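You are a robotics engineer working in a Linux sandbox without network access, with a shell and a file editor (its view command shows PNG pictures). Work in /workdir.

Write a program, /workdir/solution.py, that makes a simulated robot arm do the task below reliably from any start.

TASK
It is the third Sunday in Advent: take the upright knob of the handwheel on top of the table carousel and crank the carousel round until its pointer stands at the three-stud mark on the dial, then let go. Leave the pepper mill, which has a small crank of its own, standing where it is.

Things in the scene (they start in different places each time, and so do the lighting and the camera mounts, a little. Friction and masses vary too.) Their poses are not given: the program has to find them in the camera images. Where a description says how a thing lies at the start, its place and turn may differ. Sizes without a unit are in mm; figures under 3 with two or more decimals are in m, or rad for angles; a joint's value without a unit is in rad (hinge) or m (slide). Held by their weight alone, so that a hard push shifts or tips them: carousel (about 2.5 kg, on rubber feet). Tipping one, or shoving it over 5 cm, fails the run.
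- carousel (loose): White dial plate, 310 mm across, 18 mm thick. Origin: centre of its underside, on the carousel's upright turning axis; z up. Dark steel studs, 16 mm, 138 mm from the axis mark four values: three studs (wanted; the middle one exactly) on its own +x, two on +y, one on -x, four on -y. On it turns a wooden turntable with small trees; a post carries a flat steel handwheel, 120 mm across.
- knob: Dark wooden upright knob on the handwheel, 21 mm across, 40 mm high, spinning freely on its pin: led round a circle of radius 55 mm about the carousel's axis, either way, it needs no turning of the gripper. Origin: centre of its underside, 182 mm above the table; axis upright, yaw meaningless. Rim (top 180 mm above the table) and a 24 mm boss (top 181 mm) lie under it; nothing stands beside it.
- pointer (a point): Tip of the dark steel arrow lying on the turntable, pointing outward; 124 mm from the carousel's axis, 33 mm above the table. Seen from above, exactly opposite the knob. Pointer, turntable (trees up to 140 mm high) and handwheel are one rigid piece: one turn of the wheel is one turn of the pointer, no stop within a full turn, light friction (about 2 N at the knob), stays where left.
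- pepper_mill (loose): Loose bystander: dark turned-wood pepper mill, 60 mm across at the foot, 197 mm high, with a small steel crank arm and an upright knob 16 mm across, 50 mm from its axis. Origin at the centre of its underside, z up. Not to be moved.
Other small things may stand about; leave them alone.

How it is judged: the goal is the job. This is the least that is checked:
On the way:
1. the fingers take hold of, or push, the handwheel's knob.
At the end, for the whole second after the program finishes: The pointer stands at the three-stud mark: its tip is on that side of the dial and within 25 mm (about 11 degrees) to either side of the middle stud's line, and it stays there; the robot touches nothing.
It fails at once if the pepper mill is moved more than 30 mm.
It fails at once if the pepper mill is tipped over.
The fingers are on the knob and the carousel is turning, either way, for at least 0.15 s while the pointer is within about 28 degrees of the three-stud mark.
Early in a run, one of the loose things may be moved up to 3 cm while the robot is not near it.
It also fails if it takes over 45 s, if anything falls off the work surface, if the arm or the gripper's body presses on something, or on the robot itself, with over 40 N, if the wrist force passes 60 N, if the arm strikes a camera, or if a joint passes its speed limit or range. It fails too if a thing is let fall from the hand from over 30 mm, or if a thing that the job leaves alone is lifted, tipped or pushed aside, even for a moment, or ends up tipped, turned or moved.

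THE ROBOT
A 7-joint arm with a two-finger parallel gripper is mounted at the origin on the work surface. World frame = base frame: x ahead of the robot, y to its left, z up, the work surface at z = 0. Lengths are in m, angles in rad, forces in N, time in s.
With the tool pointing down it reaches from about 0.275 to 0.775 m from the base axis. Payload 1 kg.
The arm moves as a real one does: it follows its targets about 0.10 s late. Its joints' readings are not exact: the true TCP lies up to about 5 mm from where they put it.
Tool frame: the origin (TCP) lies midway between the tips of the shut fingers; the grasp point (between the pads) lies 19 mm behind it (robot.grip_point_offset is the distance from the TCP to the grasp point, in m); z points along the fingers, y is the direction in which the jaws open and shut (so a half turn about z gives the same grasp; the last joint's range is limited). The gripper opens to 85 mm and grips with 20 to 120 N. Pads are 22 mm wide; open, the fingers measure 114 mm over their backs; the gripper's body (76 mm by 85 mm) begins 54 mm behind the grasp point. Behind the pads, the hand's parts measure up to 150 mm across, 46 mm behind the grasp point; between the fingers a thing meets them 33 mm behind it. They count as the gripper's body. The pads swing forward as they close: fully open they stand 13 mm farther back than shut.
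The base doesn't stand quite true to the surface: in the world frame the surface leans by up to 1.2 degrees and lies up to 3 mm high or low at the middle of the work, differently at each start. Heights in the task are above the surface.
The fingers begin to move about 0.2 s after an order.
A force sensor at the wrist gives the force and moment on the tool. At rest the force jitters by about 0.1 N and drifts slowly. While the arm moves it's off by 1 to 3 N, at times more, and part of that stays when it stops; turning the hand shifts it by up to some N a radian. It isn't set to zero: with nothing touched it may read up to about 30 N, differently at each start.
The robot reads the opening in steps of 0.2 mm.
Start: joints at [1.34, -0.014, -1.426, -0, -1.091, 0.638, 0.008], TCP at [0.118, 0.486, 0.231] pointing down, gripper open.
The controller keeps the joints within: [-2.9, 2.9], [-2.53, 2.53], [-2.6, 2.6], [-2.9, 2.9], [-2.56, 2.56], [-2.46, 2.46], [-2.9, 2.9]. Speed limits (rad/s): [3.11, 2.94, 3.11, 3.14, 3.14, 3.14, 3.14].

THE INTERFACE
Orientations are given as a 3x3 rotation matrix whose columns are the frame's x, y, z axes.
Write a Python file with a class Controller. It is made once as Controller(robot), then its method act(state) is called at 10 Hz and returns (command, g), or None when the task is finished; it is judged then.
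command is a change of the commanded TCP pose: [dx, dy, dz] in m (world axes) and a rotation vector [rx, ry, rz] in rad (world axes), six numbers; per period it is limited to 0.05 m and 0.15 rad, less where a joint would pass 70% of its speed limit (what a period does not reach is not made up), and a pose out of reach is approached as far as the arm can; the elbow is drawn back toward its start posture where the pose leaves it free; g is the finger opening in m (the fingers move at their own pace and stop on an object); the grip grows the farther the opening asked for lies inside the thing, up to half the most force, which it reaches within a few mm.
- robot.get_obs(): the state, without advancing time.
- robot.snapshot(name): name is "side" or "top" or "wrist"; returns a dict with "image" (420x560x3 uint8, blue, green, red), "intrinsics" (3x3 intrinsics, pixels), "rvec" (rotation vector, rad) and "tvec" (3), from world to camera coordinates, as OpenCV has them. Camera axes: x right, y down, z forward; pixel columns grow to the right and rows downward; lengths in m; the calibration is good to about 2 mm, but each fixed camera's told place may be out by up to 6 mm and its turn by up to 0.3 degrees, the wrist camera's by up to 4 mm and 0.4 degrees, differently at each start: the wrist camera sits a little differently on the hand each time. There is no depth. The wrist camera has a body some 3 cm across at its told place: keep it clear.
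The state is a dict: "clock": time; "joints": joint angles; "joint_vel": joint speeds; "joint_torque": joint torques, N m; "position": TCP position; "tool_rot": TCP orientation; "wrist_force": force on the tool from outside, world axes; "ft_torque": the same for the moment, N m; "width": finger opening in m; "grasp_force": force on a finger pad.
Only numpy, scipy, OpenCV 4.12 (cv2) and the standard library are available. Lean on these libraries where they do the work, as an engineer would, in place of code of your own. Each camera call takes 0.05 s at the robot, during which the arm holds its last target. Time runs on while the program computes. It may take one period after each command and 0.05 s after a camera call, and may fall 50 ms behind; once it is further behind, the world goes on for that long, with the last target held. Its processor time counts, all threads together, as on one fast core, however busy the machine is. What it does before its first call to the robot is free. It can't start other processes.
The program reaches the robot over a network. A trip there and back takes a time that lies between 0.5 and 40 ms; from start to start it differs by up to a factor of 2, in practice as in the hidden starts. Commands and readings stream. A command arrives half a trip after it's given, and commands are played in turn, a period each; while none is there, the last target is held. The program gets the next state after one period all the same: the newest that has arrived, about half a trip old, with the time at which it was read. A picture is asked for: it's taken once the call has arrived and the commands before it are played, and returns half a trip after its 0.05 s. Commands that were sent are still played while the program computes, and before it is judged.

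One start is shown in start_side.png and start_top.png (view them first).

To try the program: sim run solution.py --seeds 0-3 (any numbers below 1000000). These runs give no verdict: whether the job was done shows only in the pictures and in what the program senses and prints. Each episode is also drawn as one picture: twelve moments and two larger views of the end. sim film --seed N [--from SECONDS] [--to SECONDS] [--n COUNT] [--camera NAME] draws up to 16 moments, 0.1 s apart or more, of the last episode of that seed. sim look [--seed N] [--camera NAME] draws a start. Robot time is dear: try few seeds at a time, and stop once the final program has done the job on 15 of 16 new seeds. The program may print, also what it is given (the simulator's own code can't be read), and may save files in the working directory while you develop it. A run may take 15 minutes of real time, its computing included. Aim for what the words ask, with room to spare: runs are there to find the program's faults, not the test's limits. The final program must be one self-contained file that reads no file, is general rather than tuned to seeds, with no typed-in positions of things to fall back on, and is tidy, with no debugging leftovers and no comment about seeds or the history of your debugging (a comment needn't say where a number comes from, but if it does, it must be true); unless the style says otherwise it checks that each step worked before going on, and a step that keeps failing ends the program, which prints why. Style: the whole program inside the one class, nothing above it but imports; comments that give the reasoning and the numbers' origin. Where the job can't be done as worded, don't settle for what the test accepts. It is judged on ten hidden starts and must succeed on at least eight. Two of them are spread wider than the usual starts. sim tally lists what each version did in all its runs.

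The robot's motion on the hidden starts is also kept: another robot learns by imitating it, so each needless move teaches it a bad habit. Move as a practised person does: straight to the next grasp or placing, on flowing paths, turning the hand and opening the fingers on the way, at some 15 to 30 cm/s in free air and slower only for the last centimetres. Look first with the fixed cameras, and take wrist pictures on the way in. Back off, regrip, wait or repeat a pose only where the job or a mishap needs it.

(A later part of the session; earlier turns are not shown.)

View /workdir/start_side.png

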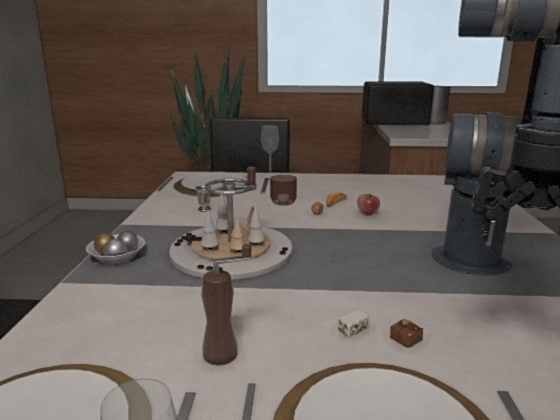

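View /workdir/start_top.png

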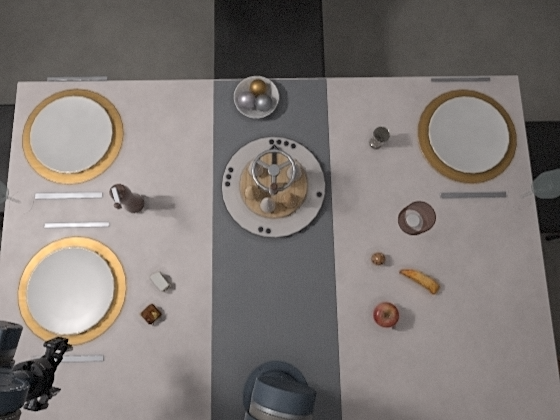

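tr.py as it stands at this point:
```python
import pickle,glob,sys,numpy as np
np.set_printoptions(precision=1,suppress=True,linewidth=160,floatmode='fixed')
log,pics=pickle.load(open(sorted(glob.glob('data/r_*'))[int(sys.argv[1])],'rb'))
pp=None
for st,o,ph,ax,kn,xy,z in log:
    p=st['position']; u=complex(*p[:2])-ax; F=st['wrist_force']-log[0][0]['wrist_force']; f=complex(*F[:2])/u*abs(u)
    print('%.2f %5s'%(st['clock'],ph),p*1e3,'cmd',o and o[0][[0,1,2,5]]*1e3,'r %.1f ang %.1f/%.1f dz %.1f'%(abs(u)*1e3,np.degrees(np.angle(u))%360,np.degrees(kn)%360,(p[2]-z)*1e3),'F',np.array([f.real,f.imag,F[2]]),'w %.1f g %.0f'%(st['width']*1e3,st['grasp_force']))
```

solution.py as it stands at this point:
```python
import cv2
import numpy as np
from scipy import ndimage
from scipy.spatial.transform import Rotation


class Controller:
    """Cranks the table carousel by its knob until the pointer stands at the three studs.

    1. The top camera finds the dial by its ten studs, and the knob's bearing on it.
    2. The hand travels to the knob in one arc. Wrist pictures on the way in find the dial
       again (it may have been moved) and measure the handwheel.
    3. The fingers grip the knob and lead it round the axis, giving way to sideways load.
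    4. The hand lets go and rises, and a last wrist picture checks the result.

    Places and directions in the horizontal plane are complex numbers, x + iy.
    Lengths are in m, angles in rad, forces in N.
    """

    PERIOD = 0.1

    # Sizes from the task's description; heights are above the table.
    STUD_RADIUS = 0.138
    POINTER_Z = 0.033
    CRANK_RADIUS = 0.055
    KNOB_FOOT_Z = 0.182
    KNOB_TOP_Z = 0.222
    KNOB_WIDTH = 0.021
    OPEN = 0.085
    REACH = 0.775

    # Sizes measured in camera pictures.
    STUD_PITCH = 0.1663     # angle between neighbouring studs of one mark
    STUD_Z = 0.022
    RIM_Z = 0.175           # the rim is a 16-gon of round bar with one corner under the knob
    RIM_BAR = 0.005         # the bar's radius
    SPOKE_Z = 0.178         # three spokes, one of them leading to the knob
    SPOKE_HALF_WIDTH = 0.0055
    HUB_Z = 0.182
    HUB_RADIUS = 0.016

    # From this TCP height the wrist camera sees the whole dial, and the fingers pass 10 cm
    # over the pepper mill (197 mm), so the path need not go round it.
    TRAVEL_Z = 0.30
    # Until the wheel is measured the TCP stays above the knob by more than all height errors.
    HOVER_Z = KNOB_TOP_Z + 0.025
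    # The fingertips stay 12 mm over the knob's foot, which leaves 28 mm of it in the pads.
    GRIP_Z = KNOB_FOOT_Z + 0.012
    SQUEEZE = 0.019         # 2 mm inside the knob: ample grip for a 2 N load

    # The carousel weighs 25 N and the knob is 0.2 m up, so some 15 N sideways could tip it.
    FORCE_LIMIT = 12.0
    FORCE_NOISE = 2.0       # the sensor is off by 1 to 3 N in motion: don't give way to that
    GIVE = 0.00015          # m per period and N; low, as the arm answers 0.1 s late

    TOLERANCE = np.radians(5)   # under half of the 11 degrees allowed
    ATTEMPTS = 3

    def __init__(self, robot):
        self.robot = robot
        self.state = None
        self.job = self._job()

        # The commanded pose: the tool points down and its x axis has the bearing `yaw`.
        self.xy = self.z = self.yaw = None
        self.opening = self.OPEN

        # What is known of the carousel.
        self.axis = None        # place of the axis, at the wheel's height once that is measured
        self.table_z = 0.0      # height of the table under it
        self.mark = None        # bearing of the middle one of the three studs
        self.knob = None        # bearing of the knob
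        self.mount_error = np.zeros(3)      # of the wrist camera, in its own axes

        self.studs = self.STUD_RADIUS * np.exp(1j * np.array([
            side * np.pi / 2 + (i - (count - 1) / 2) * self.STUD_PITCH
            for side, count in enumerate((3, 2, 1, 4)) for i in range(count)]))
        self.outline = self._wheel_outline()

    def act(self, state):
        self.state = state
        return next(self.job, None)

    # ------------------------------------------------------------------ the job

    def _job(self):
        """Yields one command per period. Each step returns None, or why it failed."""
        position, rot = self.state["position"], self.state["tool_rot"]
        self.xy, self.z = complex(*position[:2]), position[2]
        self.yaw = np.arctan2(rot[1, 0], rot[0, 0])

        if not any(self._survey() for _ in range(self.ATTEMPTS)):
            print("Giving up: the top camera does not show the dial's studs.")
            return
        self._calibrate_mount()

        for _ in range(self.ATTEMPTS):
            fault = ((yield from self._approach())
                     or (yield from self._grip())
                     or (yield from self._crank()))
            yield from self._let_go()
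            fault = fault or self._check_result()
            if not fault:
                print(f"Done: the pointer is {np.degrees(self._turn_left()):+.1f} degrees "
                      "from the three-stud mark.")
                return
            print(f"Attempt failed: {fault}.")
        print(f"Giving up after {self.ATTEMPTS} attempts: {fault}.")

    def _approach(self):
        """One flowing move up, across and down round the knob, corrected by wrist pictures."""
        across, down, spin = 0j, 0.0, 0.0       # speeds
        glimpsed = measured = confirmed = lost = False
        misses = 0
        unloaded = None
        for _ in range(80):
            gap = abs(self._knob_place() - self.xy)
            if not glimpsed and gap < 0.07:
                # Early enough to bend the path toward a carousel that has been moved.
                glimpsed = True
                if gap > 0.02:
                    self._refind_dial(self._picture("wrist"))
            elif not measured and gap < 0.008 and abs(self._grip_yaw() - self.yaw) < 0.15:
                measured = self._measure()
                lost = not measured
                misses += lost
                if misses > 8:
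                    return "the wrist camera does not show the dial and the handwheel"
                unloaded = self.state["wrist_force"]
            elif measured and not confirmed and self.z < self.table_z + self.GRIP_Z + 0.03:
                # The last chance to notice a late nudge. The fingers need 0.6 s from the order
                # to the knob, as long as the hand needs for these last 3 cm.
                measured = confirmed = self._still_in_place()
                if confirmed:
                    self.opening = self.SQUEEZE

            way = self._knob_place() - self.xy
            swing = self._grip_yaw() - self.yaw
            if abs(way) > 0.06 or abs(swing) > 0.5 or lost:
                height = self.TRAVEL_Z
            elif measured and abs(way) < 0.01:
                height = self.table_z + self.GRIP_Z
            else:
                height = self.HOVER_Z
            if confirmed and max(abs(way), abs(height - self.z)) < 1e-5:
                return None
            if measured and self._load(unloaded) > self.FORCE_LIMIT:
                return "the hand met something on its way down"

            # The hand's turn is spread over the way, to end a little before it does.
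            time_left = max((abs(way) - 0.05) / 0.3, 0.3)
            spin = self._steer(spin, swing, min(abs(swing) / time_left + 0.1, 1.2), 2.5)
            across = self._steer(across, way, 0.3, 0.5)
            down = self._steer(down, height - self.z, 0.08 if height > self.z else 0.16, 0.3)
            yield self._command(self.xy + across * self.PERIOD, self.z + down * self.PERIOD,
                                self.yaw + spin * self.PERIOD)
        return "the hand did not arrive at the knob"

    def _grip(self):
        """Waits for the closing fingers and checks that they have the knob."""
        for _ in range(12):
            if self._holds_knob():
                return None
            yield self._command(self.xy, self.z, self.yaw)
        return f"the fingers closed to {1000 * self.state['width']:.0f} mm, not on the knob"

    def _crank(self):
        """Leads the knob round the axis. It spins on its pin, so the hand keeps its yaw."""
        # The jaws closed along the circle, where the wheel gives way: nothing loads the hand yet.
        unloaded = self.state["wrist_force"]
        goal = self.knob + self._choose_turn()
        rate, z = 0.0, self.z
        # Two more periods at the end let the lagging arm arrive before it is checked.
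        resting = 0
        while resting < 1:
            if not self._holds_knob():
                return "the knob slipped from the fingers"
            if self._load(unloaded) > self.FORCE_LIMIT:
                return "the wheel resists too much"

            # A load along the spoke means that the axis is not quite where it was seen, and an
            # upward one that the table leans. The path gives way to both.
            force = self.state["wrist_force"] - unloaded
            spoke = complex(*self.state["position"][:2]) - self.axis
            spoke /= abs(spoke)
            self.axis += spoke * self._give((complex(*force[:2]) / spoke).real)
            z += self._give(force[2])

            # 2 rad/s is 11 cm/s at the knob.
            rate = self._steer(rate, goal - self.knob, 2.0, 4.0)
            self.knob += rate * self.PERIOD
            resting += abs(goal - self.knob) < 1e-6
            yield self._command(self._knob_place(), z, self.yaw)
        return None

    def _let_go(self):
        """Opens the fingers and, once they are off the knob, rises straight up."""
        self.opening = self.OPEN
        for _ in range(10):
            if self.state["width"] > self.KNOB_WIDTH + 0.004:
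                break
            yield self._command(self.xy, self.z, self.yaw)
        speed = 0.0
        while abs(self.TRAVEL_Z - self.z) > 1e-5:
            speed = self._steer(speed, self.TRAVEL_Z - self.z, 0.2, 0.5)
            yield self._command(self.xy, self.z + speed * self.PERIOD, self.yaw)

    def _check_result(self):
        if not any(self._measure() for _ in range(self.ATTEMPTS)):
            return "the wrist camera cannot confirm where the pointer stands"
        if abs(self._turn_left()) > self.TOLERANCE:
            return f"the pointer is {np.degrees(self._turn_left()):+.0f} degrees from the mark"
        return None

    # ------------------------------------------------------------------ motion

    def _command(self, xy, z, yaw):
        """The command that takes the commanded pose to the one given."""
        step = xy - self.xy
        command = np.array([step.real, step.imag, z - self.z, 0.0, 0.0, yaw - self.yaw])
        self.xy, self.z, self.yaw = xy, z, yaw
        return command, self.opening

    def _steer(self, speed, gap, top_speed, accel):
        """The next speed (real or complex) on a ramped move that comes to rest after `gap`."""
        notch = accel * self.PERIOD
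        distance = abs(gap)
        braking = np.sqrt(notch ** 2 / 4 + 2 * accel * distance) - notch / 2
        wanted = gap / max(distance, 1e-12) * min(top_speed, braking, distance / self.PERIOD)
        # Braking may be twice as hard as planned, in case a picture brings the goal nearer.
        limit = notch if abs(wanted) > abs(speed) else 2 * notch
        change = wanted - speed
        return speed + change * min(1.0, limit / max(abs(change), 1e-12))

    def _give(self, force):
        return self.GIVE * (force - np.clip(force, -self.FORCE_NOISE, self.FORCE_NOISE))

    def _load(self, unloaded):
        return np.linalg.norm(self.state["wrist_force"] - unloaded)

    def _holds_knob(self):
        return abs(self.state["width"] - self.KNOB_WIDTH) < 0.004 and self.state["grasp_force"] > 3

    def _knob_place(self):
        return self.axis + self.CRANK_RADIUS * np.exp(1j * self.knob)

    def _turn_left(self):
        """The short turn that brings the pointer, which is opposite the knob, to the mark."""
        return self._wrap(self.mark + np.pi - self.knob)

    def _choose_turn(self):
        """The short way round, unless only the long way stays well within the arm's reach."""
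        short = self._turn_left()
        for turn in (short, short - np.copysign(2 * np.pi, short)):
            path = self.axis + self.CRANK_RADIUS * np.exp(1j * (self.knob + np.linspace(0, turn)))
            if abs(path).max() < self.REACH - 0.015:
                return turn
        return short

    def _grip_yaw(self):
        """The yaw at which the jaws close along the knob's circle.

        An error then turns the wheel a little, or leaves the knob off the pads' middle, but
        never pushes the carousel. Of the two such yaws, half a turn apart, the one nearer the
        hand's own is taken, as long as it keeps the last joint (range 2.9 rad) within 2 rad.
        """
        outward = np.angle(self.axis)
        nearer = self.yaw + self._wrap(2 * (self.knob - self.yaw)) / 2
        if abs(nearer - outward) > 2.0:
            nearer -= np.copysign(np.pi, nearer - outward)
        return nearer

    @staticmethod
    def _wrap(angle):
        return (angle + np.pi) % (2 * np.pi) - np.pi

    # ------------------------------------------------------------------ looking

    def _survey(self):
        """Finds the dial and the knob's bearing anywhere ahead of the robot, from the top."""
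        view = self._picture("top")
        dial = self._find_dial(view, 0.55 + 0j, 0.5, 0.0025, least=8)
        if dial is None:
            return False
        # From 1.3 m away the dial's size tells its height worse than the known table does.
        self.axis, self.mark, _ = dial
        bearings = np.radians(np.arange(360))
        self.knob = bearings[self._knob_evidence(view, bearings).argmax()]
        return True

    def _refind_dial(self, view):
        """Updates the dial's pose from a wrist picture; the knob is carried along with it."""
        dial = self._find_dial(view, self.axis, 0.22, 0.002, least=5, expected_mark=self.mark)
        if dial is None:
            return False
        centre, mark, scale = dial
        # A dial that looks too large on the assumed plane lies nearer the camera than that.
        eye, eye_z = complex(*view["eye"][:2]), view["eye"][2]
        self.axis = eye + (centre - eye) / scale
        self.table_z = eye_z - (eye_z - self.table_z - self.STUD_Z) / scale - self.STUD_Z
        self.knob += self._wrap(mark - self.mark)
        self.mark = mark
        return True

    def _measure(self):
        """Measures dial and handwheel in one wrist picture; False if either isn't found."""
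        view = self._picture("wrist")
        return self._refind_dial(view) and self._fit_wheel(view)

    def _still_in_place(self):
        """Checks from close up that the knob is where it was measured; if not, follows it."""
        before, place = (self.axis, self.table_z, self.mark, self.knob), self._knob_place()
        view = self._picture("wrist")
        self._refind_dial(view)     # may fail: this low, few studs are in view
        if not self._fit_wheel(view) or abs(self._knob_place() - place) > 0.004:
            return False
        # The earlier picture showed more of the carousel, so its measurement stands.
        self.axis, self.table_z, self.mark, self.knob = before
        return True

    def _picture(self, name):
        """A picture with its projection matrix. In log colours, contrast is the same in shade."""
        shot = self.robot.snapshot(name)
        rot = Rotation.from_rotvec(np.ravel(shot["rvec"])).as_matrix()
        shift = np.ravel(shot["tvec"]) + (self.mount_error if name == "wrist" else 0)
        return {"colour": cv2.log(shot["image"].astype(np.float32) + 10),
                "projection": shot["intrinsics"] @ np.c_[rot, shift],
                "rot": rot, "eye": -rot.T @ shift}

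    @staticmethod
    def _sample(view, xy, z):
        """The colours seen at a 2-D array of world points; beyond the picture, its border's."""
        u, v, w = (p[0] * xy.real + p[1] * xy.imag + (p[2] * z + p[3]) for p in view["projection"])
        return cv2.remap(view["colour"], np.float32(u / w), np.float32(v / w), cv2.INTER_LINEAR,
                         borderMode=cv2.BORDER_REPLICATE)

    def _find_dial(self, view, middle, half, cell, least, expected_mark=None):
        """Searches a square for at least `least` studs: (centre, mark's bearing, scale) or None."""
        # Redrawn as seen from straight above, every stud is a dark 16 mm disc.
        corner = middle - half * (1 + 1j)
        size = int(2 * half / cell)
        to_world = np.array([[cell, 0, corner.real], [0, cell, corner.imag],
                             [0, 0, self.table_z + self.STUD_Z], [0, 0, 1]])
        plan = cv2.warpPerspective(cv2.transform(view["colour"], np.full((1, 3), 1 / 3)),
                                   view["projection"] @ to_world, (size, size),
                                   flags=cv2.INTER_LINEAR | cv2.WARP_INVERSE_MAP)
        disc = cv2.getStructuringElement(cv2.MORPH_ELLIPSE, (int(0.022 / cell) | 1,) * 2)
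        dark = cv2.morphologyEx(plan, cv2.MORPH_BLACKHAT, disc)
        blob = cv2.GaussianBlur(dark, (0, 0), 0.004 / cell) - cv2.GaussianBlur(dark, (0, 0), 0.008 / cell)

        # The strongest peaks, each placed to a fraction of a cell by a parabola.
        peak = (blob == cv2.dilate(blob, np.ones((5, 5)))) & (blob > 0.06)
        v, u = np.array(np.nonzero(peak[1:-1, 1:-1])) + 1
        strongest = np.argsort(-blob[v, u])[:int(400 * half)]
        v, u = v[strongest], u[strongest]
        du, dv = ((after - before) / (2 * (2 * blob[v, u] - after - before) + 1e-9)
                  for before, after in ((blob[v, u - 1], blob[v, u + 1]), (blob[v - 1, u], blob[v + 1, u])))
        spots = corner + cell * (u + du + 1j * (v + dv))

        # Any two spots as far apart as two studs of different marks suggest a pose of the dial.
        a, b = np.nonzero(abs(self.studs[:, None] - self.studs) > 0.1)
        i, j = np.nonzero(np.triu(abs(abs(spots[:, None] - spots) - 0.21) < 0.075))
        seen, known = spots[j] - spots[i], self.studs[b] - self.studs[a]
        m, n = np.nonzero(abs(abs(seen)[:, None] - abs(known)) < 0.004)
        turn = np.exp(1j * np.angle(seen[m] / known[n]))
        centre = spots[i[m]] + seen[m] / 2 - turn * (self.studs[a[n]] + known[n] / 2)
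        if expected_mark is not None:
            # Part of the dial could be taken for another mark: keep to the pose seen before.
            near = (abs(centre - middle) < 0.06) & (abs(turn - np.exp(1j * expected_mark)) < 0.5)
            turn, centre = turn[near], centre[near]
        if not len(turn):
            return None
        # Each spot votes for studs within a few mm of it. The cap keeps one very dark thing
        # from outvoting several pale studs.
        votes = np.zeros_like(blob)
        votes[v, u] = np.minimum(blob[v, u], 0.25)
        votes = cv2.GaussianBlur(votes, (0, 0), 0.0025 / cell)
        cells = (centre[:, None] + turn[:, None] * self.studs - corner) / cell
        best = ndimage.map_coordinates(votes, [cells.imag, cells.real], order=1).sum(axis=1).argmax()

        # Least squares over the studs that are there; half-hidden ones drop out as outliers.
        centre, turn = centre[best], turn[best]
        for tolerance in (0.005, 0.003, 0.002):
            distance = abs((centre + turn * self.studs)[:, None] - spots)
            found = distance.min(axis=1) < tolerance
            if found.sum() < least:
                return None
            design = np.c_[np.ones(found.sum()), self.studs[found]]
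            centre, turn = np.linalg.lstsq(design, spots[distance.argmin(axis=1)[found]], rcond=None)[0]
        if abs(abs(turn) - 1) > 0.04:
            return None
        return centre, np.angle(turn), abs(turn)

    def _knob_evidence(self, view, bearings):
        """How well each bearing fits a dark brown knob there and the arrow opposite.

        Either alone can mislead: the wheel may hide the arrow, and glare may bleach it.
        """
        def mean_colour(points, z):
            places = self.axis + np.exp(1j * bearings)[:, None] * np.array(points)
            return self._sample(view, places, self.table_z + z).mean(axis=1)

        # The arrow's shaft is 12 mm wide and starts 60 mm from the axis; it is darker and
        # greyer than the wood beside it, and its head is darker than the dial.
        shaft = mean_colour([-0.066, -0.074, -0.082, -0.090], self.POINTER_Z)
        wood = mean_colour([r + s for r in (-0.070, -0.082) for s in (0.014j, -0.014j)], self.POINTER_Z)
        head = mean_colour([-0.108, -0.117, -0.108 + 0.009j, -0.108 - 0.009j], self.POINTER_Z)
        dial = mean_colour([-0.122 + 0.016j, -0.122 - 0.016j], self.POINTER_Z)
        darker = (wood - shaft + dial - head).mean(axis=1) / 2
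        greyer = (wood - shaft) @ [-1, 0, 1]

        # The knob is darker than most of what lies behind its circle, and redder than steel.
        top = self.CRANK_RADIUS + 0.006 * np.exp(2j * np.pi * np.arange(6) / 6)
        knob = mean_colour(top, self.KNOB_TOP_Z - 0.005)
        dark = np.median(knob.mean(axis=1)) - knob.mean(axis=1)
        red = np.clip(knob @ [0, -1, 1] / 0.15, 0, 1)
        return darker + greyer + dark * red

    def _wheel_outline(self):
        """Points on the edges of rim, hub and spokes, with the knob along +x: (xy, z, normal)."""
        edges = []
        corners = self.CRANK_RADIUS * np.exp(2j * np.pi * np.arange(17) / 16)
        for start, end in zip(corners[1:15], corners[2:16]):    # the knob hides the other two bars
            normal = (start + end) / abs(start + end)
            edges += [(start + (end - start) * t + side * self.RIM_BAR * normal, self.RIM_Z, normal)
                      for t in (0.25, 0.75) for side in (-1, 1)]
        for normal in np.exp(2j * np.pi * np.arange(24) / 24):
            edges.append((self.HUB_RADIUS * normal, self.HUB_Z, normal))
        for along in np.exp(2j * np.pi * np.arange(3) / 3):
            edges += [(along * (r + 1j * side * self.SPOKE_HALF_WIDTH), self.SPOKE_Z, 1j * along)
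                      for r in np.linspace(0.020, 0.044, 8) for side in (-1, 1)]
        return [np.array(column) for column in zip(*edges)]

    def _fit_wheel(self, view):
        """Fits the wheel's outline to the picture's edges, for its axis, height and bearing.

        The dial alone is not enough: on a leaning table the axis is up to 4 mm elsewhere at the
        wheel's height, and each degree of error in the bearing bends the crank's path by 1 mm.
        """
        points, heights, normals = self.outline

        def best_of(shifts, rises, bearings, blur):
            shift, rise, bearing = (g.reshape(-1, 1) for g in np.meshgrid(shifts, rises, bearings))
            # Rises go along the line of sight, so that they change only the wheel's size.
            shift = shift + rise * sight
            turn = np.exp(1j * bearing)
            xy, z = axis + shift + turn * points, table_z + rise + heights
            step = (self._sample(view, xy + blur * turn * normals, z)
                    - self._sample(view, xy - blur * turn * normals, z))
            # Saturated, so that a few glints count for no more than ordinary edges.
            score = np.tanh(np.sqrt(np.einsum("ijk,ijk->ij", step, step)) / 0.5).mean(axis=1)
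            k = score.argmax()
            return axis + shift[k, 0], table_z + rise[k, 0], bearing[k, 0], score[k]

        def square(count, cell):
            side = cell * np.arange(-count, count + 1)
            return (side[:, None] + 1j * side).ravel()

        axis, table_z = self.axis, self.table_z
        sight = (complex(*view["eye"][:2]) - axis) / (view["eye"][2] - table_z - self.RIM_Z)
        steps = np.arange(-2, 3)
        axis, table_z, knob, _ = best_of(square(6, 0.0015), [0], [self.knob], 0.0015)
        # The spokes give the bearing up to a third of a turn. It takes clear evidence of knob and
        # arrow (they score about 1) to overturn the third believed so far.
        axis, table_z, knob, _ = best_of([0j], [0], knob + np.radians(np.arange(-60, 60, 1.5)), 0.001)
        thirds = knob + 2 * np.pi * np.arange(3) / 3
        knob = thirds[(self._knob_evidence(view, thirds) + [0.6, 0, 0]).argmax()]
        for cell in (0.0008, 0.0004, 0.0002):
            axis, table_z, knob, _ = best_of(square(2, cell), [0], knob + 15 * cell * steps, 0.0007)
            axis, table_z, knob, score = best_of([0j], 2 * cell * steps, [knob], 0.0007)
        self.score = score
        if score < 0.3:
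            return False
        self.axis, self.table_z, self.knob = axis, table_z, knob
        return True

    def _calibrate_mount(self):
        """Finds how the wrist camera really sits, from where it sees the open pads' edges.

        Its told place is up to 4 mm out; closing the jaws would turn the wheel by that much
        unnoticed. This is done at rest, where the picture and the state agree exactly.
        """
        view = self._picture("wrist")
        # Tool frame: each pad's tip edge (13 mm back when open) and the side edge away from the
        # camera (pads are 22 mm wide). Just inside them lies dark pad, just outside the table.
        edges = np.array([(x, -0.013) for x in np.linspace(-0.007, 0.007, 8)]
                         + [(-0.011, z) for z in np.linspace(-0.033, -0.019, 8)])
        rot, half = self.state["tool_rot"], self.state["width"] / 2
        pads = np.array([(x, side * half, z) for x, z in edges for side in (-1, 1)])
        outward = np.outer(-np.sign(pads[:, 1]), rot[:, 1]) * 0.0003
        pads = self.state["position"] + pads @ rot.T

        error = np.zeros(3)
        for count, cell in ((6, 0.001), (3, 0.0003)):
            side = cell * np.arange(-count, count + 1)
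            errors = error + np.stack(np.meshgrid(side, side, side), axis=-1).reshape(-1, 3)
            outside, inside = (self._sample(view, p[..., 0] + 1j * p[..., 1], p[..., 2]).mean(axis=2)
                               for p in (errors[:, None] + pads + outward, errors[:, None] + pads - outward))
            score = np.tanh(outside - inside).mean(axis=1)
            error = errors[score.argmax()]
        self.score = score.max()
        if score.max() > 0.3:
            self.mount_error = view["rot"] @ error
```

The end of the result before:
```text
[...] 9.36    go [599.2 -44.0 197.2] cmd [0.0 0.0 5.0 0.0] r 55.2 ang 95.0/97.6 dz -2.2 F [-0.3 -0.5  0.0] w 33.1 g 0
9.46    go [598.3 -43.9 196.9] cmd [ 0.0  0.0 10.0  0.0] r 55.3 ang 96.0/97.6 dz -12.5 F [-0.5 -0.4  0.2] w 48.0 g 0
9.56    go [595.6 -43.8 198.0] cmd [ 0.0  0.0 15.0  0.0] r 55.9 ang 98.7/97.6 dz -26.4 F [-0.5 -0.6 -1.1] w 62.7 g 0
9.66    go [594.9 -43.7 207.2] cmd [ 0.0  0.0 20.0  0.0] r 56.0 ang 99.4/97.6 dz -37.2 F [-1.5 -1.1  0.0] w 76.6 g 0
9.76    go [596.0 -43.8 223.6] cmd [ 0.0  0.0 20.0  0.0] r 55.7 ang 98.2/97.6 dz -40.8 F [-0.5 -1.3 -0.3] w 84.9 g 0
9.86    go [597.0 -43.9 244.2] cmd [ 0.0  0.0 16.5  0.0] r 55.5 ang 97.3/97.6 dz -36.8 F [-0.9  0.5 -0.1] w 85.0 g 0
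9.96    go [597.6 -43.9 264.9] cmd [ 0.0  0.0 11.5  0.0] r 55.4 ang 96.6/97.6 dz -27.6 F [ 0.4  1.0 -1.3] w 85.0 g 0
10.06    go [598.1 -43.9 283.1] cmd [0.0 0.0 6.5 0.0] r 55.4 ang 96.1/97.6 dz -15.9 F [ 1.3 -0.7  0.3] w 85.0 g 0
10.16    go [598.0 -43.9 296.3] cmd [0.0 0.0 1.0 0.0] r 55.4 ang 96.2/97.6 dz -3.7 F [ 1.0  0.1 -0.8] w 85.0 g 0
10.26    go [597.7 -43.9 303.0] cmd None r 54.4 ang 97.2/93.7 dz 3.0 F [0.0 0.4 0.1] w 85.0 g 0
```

```bash
cd /workdir; cat > exp.txt <<'E'
B2=Controller
class Controller(B2):
    SQUEEZE=0.023; FORCE_LIMIT=35; GIVE=0.00005
    def _grip(s):
        s.phase='grip'
        for o in (0.023,0.022,0.0215,0.021,0.0205,0.020,0.0195,0.0205):
            s.opening=o
            for _ in range(4): yield s._command(s.xy,s.z,s.yaw)
            print(o,s.state['width'],s.state['grasp_force'])
    def _holds_knob(s): return True
E
cat solution.py wrap.txt exp.txt > dev.py; sim run dev.py --seeds 0; python3 tr.py -1 | grep -v app
```

```text
seed 0: ran (11.41 s)
  peaks (forces smoothed over 0.04 s; joint_speed as a share of its limit): {'wrist_N': 11.58, 'joint_speed': 0.23}
  printed:
    t0.00 z0.231 top True (607.2,-83.1) z 0.0 mark -83.4 knob 343.0 sc 0.00
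    t2.80 z0.305  dial True (601.9,-78.1) z 0.7 mark -82.2 knob 344.1 sc 0.71
    t3.15 z0.296  dial True (605.4,-95.9) z -2.1 mark -82.4 knob 343.9 sc 0.71
    t3.15 z0.296 wheel True (604.5,-98.0) z 0.3 mark -82.4 knob 342.4 sc 0.56
    t3.71 z0.231  dial True (605.4,-96.0) z -1.4 mark -82.6 knob 342.2 sc 0.56
    t3.71 z0.231 wheel True (604.7,-98.4) z 1.8 mark -82.6 knob 342.7 sc 0.61
    0.023 0.022932 0.0
    0.022 0.021995999999999998 0.5450275622206391
    0.0215 0.021528 0.4490302326667006
    0.021 0.02106 2.4295447399344994
    0.0205 0.020748 9.321473532181699
    0.02 0.020436 18.119721335970098
    0.0195 0.020124 27.53679753121105
    0.0205 0.020592 12.738697301829234
    t10.06 z0.304  dial True (604.8,-94.3) z 0.2 mark -82.1 knob 97.9 sc 0.61
    t10.06 z0.304 wheel True (605.1,-96.5) z 3.4 mark -82.1 knob 96.9 sc 0.64
    Done: the pointer is +1.0 degrees from the three-stud mark.
    crank: turn 113 rad -9.3..1.9 tan -2.0..0.0 z -7.9..9.4 gave 2.1 0.5 grip 13 w 20.6
seed 0 drawn, picture: /workdir/pics/film_23_0.png
1 run
4.16  grip [ 656.4 -115.0  195.5] cmd [0.0 0.0 0.0 0.0] r 54.6 ang 341.9/342.4 dz 1.3 F [ 1.1 -1.6 -0.7] w 58.7 g 0
4.26  grip [ 656.5 -115.0  194.4] cmd [0.0 0.0 0.0 0.0] r 54.7 ang 341.9/342.4 dz 0.1 F [ 0.9 -0.6  0.3] w 43.5 g 0
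4.36  grip [ 656.7 -115.0  194.5] cmd [0.0 0.0 0.0 0.0] r 54.9 ang 341.9/342.4 dz 0.2 F [ 0.6 -0.4 -0.2] w 27.8 g 0
4.46  grip [ 656.8 -115.0  194.4] cmd [0.0 0.0 0.0 0.0] r 55.0 ang 341.9/342.4 dz 0.2 F [ 0.7 -0.5 -0.1] w 22.9 g 0
4.56  grip [ 656.9 -114.7  194.5] cmd [0.0 0.0 0.0 0.0] r 55.0 ang 342.2/342.4 dz 0.2 F [ 0.7 -0.1 -0.2] w 22.9 g 0
4.66  grip [ 656.9 -114.4  194.5] cmd [0.0 0.0 0.0 0.0] r 54.9 ang 342.5/342.4 dz 0.2 F [ 0.7 -0.6  0.0] w 22.9 g 0
4.76  grip [ 656.9 -114.3  194.5] cmd [0.0 0.0 0.0 0.0] r 54.9 ang 342.6/342.4 dz 0.2 F [ 0.5 -0.6 -0.0] w 22.9 g 0
4.86  grip [ 657.0 -114.3  194.5] cmd [0.0 0.0 0.0 0.0] r 54.9 ang 342.6/342.4 dz 0.2 F [ 0.5 -1.6  0.3] w 22.0 g 1
4.96  grip [ 656.9 -114.3  194.4] cmd [0.0 0.0 0.0 0.0] r 54.9 ang 342.6/342.4 dz 0.1 F [ 0.5 -1.6  0.3] w 22.0 g 1
5.06  grip [ 656.9 -114.3  194.5] cmd [0.0 0.0 0.0 0.0] r 54.9 ang 342.6/342.4 dz 0.2 F [ 0.5 -1.6  0.3] w 22.0 g 1
5.16  grip [ 656.9 -114.3  194.4] cmd [0.0 0.0 0.0 0.0] r 54.9 ang 342.6/342.4 dz 0.2 F [ 0.5 -1.7  0.3] w 22.0 g 1
5.26  grip [ 657.0 -114.4  194.4] cmd [0.0 0.0 0.0 0.0] r 54.9 ang 342.6/342.4 dz 0.2 F [ 0.6 -1.5  0.6] w 21.5 g 0
5.36  grip [ 656.9 -114.3  194.4] cmd [0.0 0.0 0.0 0.0] r 54.9 ang 342.6/342.4 dz 0.2 F [ 0.6 -1.4  0.7] w 21.5 g 0
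5.46  grip [ 656.9 -114.3  194.5] cmd [0.0 0.0 0.0 0.0] r 54.9 ang 342.6/342.4 dz 0.2 F [ 0.6 -1.5  0.6] w 21.5 g 0
5.56  grip [ 657.1 -114.3  194.4] cmd [0.0 0.0 0.0 0.0] r 55.0 ang 342.7/342.4 dz 0.2 F [ 0.7 -1.5  0.9] w 21.5 g 1
5.66  grip [ 657.1 -114.4  194.5] cmd [0.0 0.0 0.0 0.0] r 55.0 ang 342.6/342.4 dz 0.2 F [ 0.4 -1.3  1.5] w 21.1 g 2
5.76  grip [ 657.1 -114.3  194.5] cmd [0.0 0.0 0.0 0.0] r 55.0 ang 342.7/342.4 dz 0.2 F [ 0.4 -1.4  1.5] w 21.1 g 2
5.86  grip [ 657.1 -114.4  194.5] cmd [0.0 0.0 0.0 0.0] r 55.1 ang 342.6/342.4 dz 0.2 F [ 0.3 -1.3  1.6] w 21.1 g 2
5.96  grip [ 657.1 -114.4  194.5] cmd [0.0 0.0 0.0 0.0] r 55.1 ang 342.7/342.4 dz 0.3 F [ 0.2 -1.3  1.4] w 21.1 g 2
6.06  grip [ 657.1 -114.4  194.5] cmd [0.0 0.0 0.0 0.0] r 55.1 ang 342.6/342.4 dz 0.3 F [ 0.1 -1.4  3.1] w 20.7 g 9
6.16  grip [ 657.1 -114.4  194.5] cmd [0.0 0.0 0.0 0.0] r 55.0 ang 342.6/342.4 dz 0.2 F [ 0.1 -1.3  3.0] w 20.7 g 9
6.26  grip [ 657.1 -114.4  194.5] cmd [0.0 0.0 0.0 0.0] r 55.0 ang 342.7/342.4 dz 0.2 F [ 0.0 -1.3  3.0] w 20.7 g 9
6.36  grip [ 657.1 -114.3  194.5] cmd [0.0 0.0 0.0 0.0] r 55.1 ang 342.7/342.4 dz 0.2 F [ 0.1 -1.4  3.0] w 20.7 g 9
6.46  grip [ 657.1 -114.3  194.5] cmd [0.0 0.0 0.0 0.0] r 55.0 ang 342.7/342.4 dz 0.2 F [-0.1 -1.4  4.4] w 20.4 g 18
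6.56  grip [ 657.1 -114.4  194.5] cmd [0.0 0.0 0.0 0.0] r 55.1 ang 342.6/342.4 dz 0.2 F [-0.1 -1.5  4.4] w 20.4 g 18
6.66  grip [ 657.1 -114.4  194.5] cmd [0.0 0.0 0.0 0.0] r 55.1 ang 342.6/342.4 dz 0.3 F [-0.2 -1.4  4.5] w 20.4 g 18
6.76  grip [ 657.1 -114.3  194.5] cmd [0.0 0.0 0.0 0.0] r 55.0 ang 342.7/342.4 dz 0.2 F [ 0.5 -1.4  2.1] w 20.4 g 18
6.86  grip [ 657.0 -114.3  194.6] cmd [0.0 0.0 0.0 0.0] r 55.0 ang 342.7/342.4 dz 0.3 F [ 1.1 -2.0  1.0] w 20.1 g 28
6.96  grip [ 657.1 -114.2  194.6] cmd [0.0 0.0 0.0 0.0] r 55.0 ang 342.8/342.4 dz 0.3 F [ 1.2 -1.9  0.9] w 20.1 g 28
7.06  grip [ 657.1 -114.2  194.6] cmd [0.0 0.0 0.0 0.0] r 55.0 ang 342.9/342.4 dz 0.3 F [ 1.3 -1.9  0.9] w 20.1 g 28
7.16  grip [ 657.1 -114.2  194.6] cmd [0.0 0.0 0.0 0.0] r 55.0 ang 342.8/342.4 dz 0.3 F [ 1.2 -1.8  1.3] w 20.1 g 28
7.26  grip [ 657.1 -114.2  194.6] cmd [0.0 0.0 0.0 0.0] r 55.0 ang 342.8/342.4 dz 0.3 F [ 1.7 -1.8 -2.0] w 20.6 g 13
7.36 crank [ 657.1 -114.2  194.6] cmd [0.6 2.1 0.0 0.0] r 55.0 ang 342.8/344.7 dz 0.3 F [ 1.8 -1.8 -2.0] w 20.6 g 13
7.46 crank [ 657.1 -114.0  194.6] cmd [1.0 4.3 0.0 0.0] r 55.0 ang 343.0/349.3 dz 0.3 F [ 1.8 -2.0 -2.9] w 20.6 g 13
7.56 crank [ 657.6 -112.0  194.8] cmd [ 0.8  6.5 -0.3  0.0] r 54.9 ang 345.1/356.1 dz 0.8 F [ 3.6 -2.4 -9.9] w 20.6 g 12
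7.66 crank [ 658.5 -107.5  194.8] cmd [-0.1  8.8 -0.2  0.0] r 54.8 ang 350.0/5.3 dz 1.0 F [ 2.5 -3.5 -7.9] w 20.6 g 12
7.76 crank [ 659.4 -100.7  194.8] cmd [-2.2 10.8  0.0  0.0] r 55.0 ang 357.1/16.8 dz 1.0 F [-2.2 -3.0 -2.6] w 20.6 g 13
7.86 crank [659.1 -91.7 194.7] cmd [-4.4 10.1  0.4  0.0] r 55.2 ang 6.5/28.2 dz 0.6 F [-5.8 -3.7  7.1] w 20.6 g 13
7.96 crank [656.8 -81.4 194.8] cmd [-6.5  9.0  0.4  0.0] r 55.5 ang 17.5/39.7 dz 0.3 F [-8.8 -3.1  7.4] w 20.6 g 14
8.06 crank [652.4 -71.5 194.9] cmd [-8.1  7.6  0.2  0.0] r 55.7 ang 28.7/51.1 dz 0.2 F [-8.6 -3.0  4.3] w 20.6 g 13
8.16 crank [646.3 -62.8 195.0] cmd [-9.5  5.8  0.1  0.0] r 55.8 ang 39.7/62.6 dz 0.2 F [-9.4 -2.9  2.8] w 20.6 g 13
8.26 crank [638.7 -55.5 195.1] cmd [-10.4   3.9   0.0   0.0] r 55.9 ang 50.6/74.1 dz 0.2 F [-7.9 -4.4  0.7] w 20.6 g 13
8.36 crank [629.8 -49.8 195.1] cmd [-8.9  1.5  0.0  0.0] r 55.9 ang 61.4/83.4 dz 0.3 F [-8.8 -3.8 -0.7] w 20.6 g 13
8.46 crank [620.3 -45.9 195.1] cmd [-6.7  0.3  0.0  0.0] r 55.8 ang 72.0/90.4 dz 0.3 F [-5.9 -2.0 -2.0] w 20.6 g 13
8.56 crank [611.5 -44.1 195.2] cmd [-4.5 -0.3 -0.0  0.0] r 55.6 ang 81.2/95.1 dz 0.3 F [-5.2 -2.6 -4.0] w 20.6 g 13
8.66 crank [604.5 -43.6 195.2] cmd [-2.3 -0.4 -0.1  0.0] r 55.7 ang 88.4/97.5 dz 0.3 F [-7.2 -2.5 -5.3] w 20.6 g 13
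8.76 crank [599.6 -43.3 195.2] cmd [-0.1 -0.2 -0.1  0.0] r 56.2 ang 93.5/97.6 dz 0.4 F [-7.3 -2.9 -5.5] w 20.6 g 13
8.86    go [597.4 -43.1 195.2] cmd [0.0 0.0 0.0 0.0] r 56.5 ang 95.7/97.6 dz 0.5 F [-7.9 -1.4 -6.3] w 20.6 g 12
8.96    go [597.1 -43.1 195.2] cmd [0.0 0.0 0.0 0.0] r 56.6 ang 95.9/97.6 dz 0.4 F [-7.5 -1.8 -4.8] w 20.6 g 13
9.06    go [597.1 -43.1 195.1] cmd [0.0 0.0 0.0 0.0] r 56.5 ang 96.0/97.6 dz 0.4 F [-7.4 -1.6 -4.0] w 20.6 g 13
9.16    go [596.7 -43.0 195.1] cmd [0.0 0.0 5.0 0.0] r 56.7 ang 96.4/97.6 dz -4.7 F [-0.8 -0.5  0.3] w 33.9 g 0
9.26    go [596.4 -42.9 195.3] cmd [ 0.0  0.0 10.0  0.0] r 56.8 ang 96.6/97.6 dz -14.4 F [-0.8 -0.5  0.1] w 48.7 g 0
9.36    go [594.5 -43.0 197.7] cmd [ 0.0  0.0 15.0  0.0] r 57.0 ang 98.5/97.6 dz -27.0 F [-0.2 -0.5 -0.8] w 63.5 g 0
9.46    go [593.9 -43.6 208.1] cmd [ 0.0  0.0 20.0  0.0] r 56.5 ang 99.3/97.6 dz -36.7 F [-1.3  0.1 -0.1] w 77.2 g 0
9.56    go [595.1 -44.3 225.7] cmd [ 0.0  0.0 20.0  0.0] r 55.6 ang 98.1/97.6 dz -39.1 F [-1.2 -1.1 -0.8] w 85.0 g 0
9.66    go [596.0 -44.5 246.5] cmd [ 0.0  0.0 16.4  0.0] r 55.3 ang 97.3/97.6 dz -34.7 F [-2.1 -1.6  0.9] w 85.0 g 0
9.76    go [596.5 -44.5 267.1] cmd [ 0.0  0.0 11.4  0.0] r 55.2 ang 96.7/97.6 dz -25.5 F [-0.8 -1.3  0.3] w 85.0 g 0
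9.86    go [597.0 -44.6 285.2] cmd [0.0 0.0 6.4 0.0] r 55.1 ang 96.3/97.6 dz -13.9 F [-1.2  0.4  0.4] w 85.0 g 0
9.96    go [596.9 -44.6 298.2] cmd [0.0 0.0 0.9 0.0] r 55.1 ang 96.3/97.6 dz -1.8 F [-0.3  0.6 -0.5] w 85.0 g 0
10.06    go [596.6 -44.7 304.0] cmd None r 52.5 ang 99.3/96.9 dz 4.0 F [ 0.1 -0.5  0.6] w 85.0 g 0
```

```bash
cd /workdir; python3 - <<'E'
s=open('solution.py').read()
old=s[s.index("    SQUEEZE = "):s.index("    ATTEMPTS = 3")]
s=s.replace(old,'''
    # The arm is stiff (some 10 N/mm) and strays 1 to 2 mm whenever a joint reverses. A light
    # grip lets the pads slide by that much instead of loading the carousel, and is still ample
    # for the wheel's 2 N. A pad's force grows by about 20 N for each mm of squeeze.
    SQUEEZE = KNOB_WIDTH - 0.0007
    LEAST_GRIP = 8.0
    FORCE_NOISE = 2.0       # the sensor is off by 1 to 3 N in motion: don't give way to that
    GIVE = 0.00005          # m per period and N: half the load goes per period, despite the lag
    FORCE_LIMIT = 25.0      # the carousel's weight; more than that would lift or shove it

    TOLERANCE = np.radians(7)   # 11 degrees are allowed, and the check is good to about 2
''')
s=s.replace('''            if self._holds_knob():
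                return None
            yield''','''            if self._holds_knob() and self.state["grasp_force"] > self.LEAST_GRIP:
                return None
            if self.state["width"] < self.opening + 0.001:
                self.opening -= 0.0002      # arrived, but the grip is too slack
            yield''')
s=s.replace('''        # Two more periods at the end let the lagging arm arrive before it is checked.
        resting = 0
        while resting < 1:
''','''        # The arm arrives 0.2 s after the last command, just when the fingers begin to open.
        while abs(goal - self.knob) > 1e-6:
''').replace('''            resting += abs(goal - self.knob) < 1e-6
''','')
s=s.replace('''            # 2 rad/s is 11 cm/s at the knob.
            rate = self._steer(rate, goal - self.knob, 2.0, 4.0)''','''            # 1.8 rad/s is 10 cm/s at the knob.
            rate = self._steer(rate, goal - self.knob, 1.8, 3.5)''')
s=s.replace('''            yield from self._let_go()
            fault = fault or self._check_result()
            if not fault:
''','''            if fault:
                print(f"Letting go: {fault}.")
            yield from self._let_go()
            shortfall = self._check_result()
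            if not shortfall:
''').replace('''            print(f"Attempt failed: {fault}.")
        print(f"Giving up after {self.ATTEMPTS} attempts: {fault}.")''','''        print(f"Giving up after {self.ATTEMPTS} attempts: {fault or shortfall}.")''')
s=s.replace("if score < 0.3:","if score < 0.4:     # a true fit scores over 0.5, a false one up to 0.3")
open('solution.py','w').write(s)
E
cat solution.py wrap.txt > dev.py; sim run dev.py --seeds 2-7
```

```text
seed 2: ran (8.61 s)
  peaks (forces smoothed over 0.04 s; joint_speed as a share of its limit): {'wrist_N': 17.32, 'joint_speed': 0.23}
  printed:
    t0.00 z0.231 top True (556.9,44.5) z 0.0 mark -70.4 knob 309.0 sc 0.00
    t2.40 z0.304  dial True (565.4,57.2) z -1.3 mark -70.0 knob 309.4 sc 0.77
    t2.86 z0.294  dial True (564.5,58.1) z -2.8 mark -69.9 knob 309.5 sc 0.77
    t2.86 z0.294 wheel True (564.7,56.0) z 1.2 mark -69.9 knob 309.7 sc 0.62
    t3.31 z0.239  dial True (564.7,58.5) z -2.7 mark -70.0 knob 309.5 sc 0.62
    t3.31 z0.239 wheel True (564.4,56.6) z 0.5 mark -70.0 knob 308.5 sc 0.61
    t7.26 z0.304  dial True (564.7,58.5) z -0.7 mark -69.8 knob 110.2 sc 0.61
    t7.26 z0.304 wheel True (564.1,57.4) z 2.5 mark -69.8 knob 110.9 sc 0.69
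    Done: the pointer is -0.7 degrees from the three-stud mark.
    crank: turn 158 rad -9.1..6.8 tan -3.5..0.0 z -4.1..13.0 gave 1.5 3.1 grip 12 w 20.6
seed 3: ran (8.51 s)
  peaks (forces smoothed over 0.04 s; joint_speed as a share of its limit): {'wrist_N': 8.6, 'joint_speed': 0.29}
  printed:
    t0.00 z0.231 top True (650.7,-116.1) z 0.0 mark 14.0 knob 283.0 sc 0.00
    t3.00 z0.304  dial True (670.9,-118.4) z 1.8 mark 14.5 knob 283.5 sc 0.78
    t3.46 z0.295  dial True (671.6,-118.3) z 0.0 mark 14.4 knob 283.4 sc 0.78
    t3.46 z0.295 wheel True (667.5,-118.1) z 2.4 mark 14.4 knob 283.9 sc 0.64
    t3.91 z0.237  dial True (671.8,-118.1) z 0.4 mark 14.4 knob 283.9 sc 0.64
    t3.91 z0.237 wheel True (667.5,-118.2) z 2.4 mark 14.4 knob 283.6 sc 0.68
    t7.16 z0.304  dial True (670.3,-119.8) z 0.0 mark 14.5 knob 194.5 sc 0.68
    t7.16 z0.304 wheel True (666.1,-119.1) z 3.2 mark 14.5 knob 193.4 sc 0.66
    Done: the pointer is +1.0 degrees from the three-stud mark.
    crank: turn -88 rad -4.3..6.4 tan -0.2..5.9 z -8.1..0.0 gave 0.2 -1.9 grip 13 w 20.6
seed 4: ran (9.11 s)
  peaks (forces smoothed over 0.04 s; joint_speed as a share of its limit): {'wrist_N': 14.46, 'joint_speed': 0.24}
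  printed:
    t0.00 z0.231 top True (632.4,-83.2) z 0.0 mark -72.2 knob 309.0 sc 0.00
    t2.90 z0.302  dial True (654.2,-90.1) z -1.4 mark -71.4 knob 309.8 sc 0.54
    t3.36 z0.293  dial True (653.9,-90.0) z -0.5 mark -71.5 knob 309.7 sc 0.54
    t3.36 z0.293 wheel True (656.0,-89.4) z 3.5 mark -71.5 knob 310.6 sc 0.59
    t3.81 z0.239  dial True (653.3,-89.5) z 1.1 mark -71.1 knob 311.0 sc 0.59
    t3.81 z0.239 wheel True (655.9,-89.8) z 2.7 mark -71.1 knob 310.4 sc 0.54
    t7.76 z0.304  dial True (654.6,-90.0) z -0.6 mark -71.4 knob 108.6 sc 0.54
    t7.76 z0.304 wheel True (656.7,-88.4) z 2.6 mark -71.4 knob 109.6 sc 0.61
    Done: the pointer is -1.0 degrees from the three-stud mark.
    crank: turn 156 rad -11.3..3.1 tan -7.5..0.0 z -7.0..7.9 gave 2.4 -0.1 grip 12 w 20.6
seed 5: ran (10.52 s)
  peaks (forces smoothed over 0.04 s; joint_speed as a share of its limit): {'wrist_N': 14.47, 'joint_speed': 0.42}
  printed:
    t0.00 z0.231 top True (530.7,163.2) z 0.0 mark -37.1 knob 224.0 sc 0.00
    t1.90 z0.304  dial True (528.8,166.7) z -4.4 mark -36.0 knob 225.1 sc 0.66
    t2.26 z0.295  dial True (530.2,166.8) z 0.3 mark -36.6 knob 224.6 sc 0.66
    t2.26 z0.295 wheel True (530.0,164.4) z 3.1 mark -36.6 knob 223.6 sc 0.64
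    t2.71 z0.239  dial True (530.0,167.4) z 1.3 mark -36.7 knob 223.4 sc 0.64
    t2.71 z0.239 wheel True (530.2,164.4) z 2.9 mark -36.7 knob 223.7 sc 0.66
    Letting go: the knob slipped from the fingers.
    t4.96 z0.304  dial True (504.1,178.5) z -0.1 mark -36.6 knob 211.5 sc 0.66
    t4.96 z0.304 wheel True (504.2,176.0) z 3.5 mark -36.6 knob 169.9 sc 0.64
    t4.96 z0.304  dial True (504.0,178.4) z -0.1 mark -36.5 knob 169.9 sc 0.64
    t5.96 z0.290  dial True (502.6,178.9) z -2.7 mark -36.2 knob 170.2 sc 0.64
    t5.96 z0.290 wheel True (504.0,175.4) z -0.3 mark -36.2 knob 169.1 sc 0.56
    t6.51 z0.223  dial True (503.0,179.0) z -2.0 mark -36.4 knob 169.0 sc 0.56
    t6.51 z0.223 wheel True (503.6,177.1) z 3.6 mark -36.4 knob 169.8 sc 0.63
    t9.17 z0.301  dial True (503.2,179.4) z -0.9 mark -36.4 knob 143.6 sc 0.63
    t9.17 z0.301 wheel True (503.4,177.0) z 3.1 mark -36.4 knob 145.8 sc 0.68
    Done: the pointer is -2.2 degrees from the three-stud mark.
    crank: turn -78 rad -3.7..7.5 tan -2.1..4.7 z -7.2..9.2 gave 29.3 -2.2 grip 13 w 20.6
seed 6: ran (8.12 s)
  peaks (forces smoothed over 0.04 s; joint_speed as a share of its limit): {'wrist_N': 9.36, 'joint_speed': 0.26}
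  printed:
    t0.00 z0.231 top True (476.5,-114.1) z 0.0 mark -21.4 knob 80.0 sc 0.00
    t2.40 z0.301  dial False (476.5,-114.1) z 0.0 mark -21.4 knob 80.0 sc 0.50
    t2.76 z0.292  dial True (480.5,-108.5) z 7.7 mark -20.9 knob 80.5 sc 0.50
    t2.76 z0.292 wheel True (482.4,-108.2) z 8.9 mark -20.9 knob 84.0 sc 0.59
    t3.21 z0.239  dial True (504.4,-110.7) z 7.3 mark -20.9 knob 84.0 sc 0.59
    t3.21 z0.239 wheel True (506.0,-110.7) z 8.5 mark -20.9 knob 83.2 sc 0.61
    t3.56 z0.212  dial True (504.3,-110.8) z 7.7 mark -20.9 knob 83.1 sc 0.61
    t3.56 z0.212 wheel True (506.7,-108.6) z 10.5 mark -20.9 knob 85.3 sc 0.50
    t3.71 z0.211  dial True (504.2,-110.7) z 8.3 mark -20.9 knob 85.3 sc 0.50
    t3.71 z0.211 wheel True (506.2,-109.8) z 9.1 mark -20.9 knob 87.3 sc 0.51
    t6.77 z0.301  dial True (503.7,-110.5) z 9.0 mark -20.9 knob 159.1 sc 0.51
    t6.77 z0.301 wheel True (505.8,-110.2) z 7.8 mark -20.9 knob 159.0 sc 0.56
    Done: the pointer is +0.1 degrees from the three-stud mark.
    crank: turn 72 rad -3.4..5.0 tan -3.7..0.0 z -4.0..1.3 gave 0.6 -0.3 grip 10 w 20.4
seed 7: ran (8.62 s)
  peaks (forces smoothed over 0.04 s; joint_speed as a share of its limit): {'wrist_N': 20.88, 'joint_speed': 0.24}
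  printed:
    t0.00 z0.231 top True (575.5,94.1) z 0.0 mark -47.3 knob 265.0 sc 0.00
    t2.30 z0.302  dial True (574.4,96.2) z 2.6 mark -46.7 knob 265.6 sc 0.79
    t2.66 z0.293  dial True (574.0,94.8) z -0.6 mark -46.7 knob 265.5 sc 0.79
    t2.66 z0.293 wheel True (571.0,94.6) z 3.0 mark -46.7 knob 267.2 sc 0.61
    t3.11 z0.239  dial True (560.0,87.9) z 0.4 mark -46.6 knob 267.3 sc 0.61
    t3.11 z0.239 wheel True (557.9,86.8) z 4.0 mark -46.6 knob 267.8 sc 0.68
    t3.36 z0.214  dial True (559.8,88.1) z 1.3 mark -46.6 knob 267.8 sc 0.68
    t3.36 z0.214 wheel True (556.8,86.9) z 2.9 mark -46.6 knob 267.0 sc 0.61
    t3.51 z0.211  dial True (560.3,88.1) z 0.6 mark -46.7 knob 266.9 sc 0.61
    t3.51 z0.211 wheel True (556.8,87.0) z 2.6 mark -46.7 knob 267.0 sc 0.59
    t7.26 z0.301  dial True (560.6,88.3) z 1.2 mark -46.7 knob 133.3 sc 0.59
    t7.26 z0.301 wheel True (558.2,87.1) z 4.4 mark -46.7 knob 135.6 sc 0.61
    Done: the pointer is -2.4 degrees from the three-stud mark.
    crank: turn -132 rad -4.3..5.8 tan -0.7..3.1 z 0.0..14.9 gave 1.0 3.0 grip 12 w 20.6
seed 2 drawn, picture: /workdir/pics/film_29_2.png
seed 3 drawn, picture: /workdir/pics/film_29_3.png
seed 4 drawn, picture: /workdir/pics/film_29_4.png
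seed 5 drawn, picture: /workdir/pics/film_29_5.png
seed 6 drawn, picture: /workdir/pics/film_29_6.png
seed 7 drawn, picture: /workdir/pics/film_29_7.png
6 run
```

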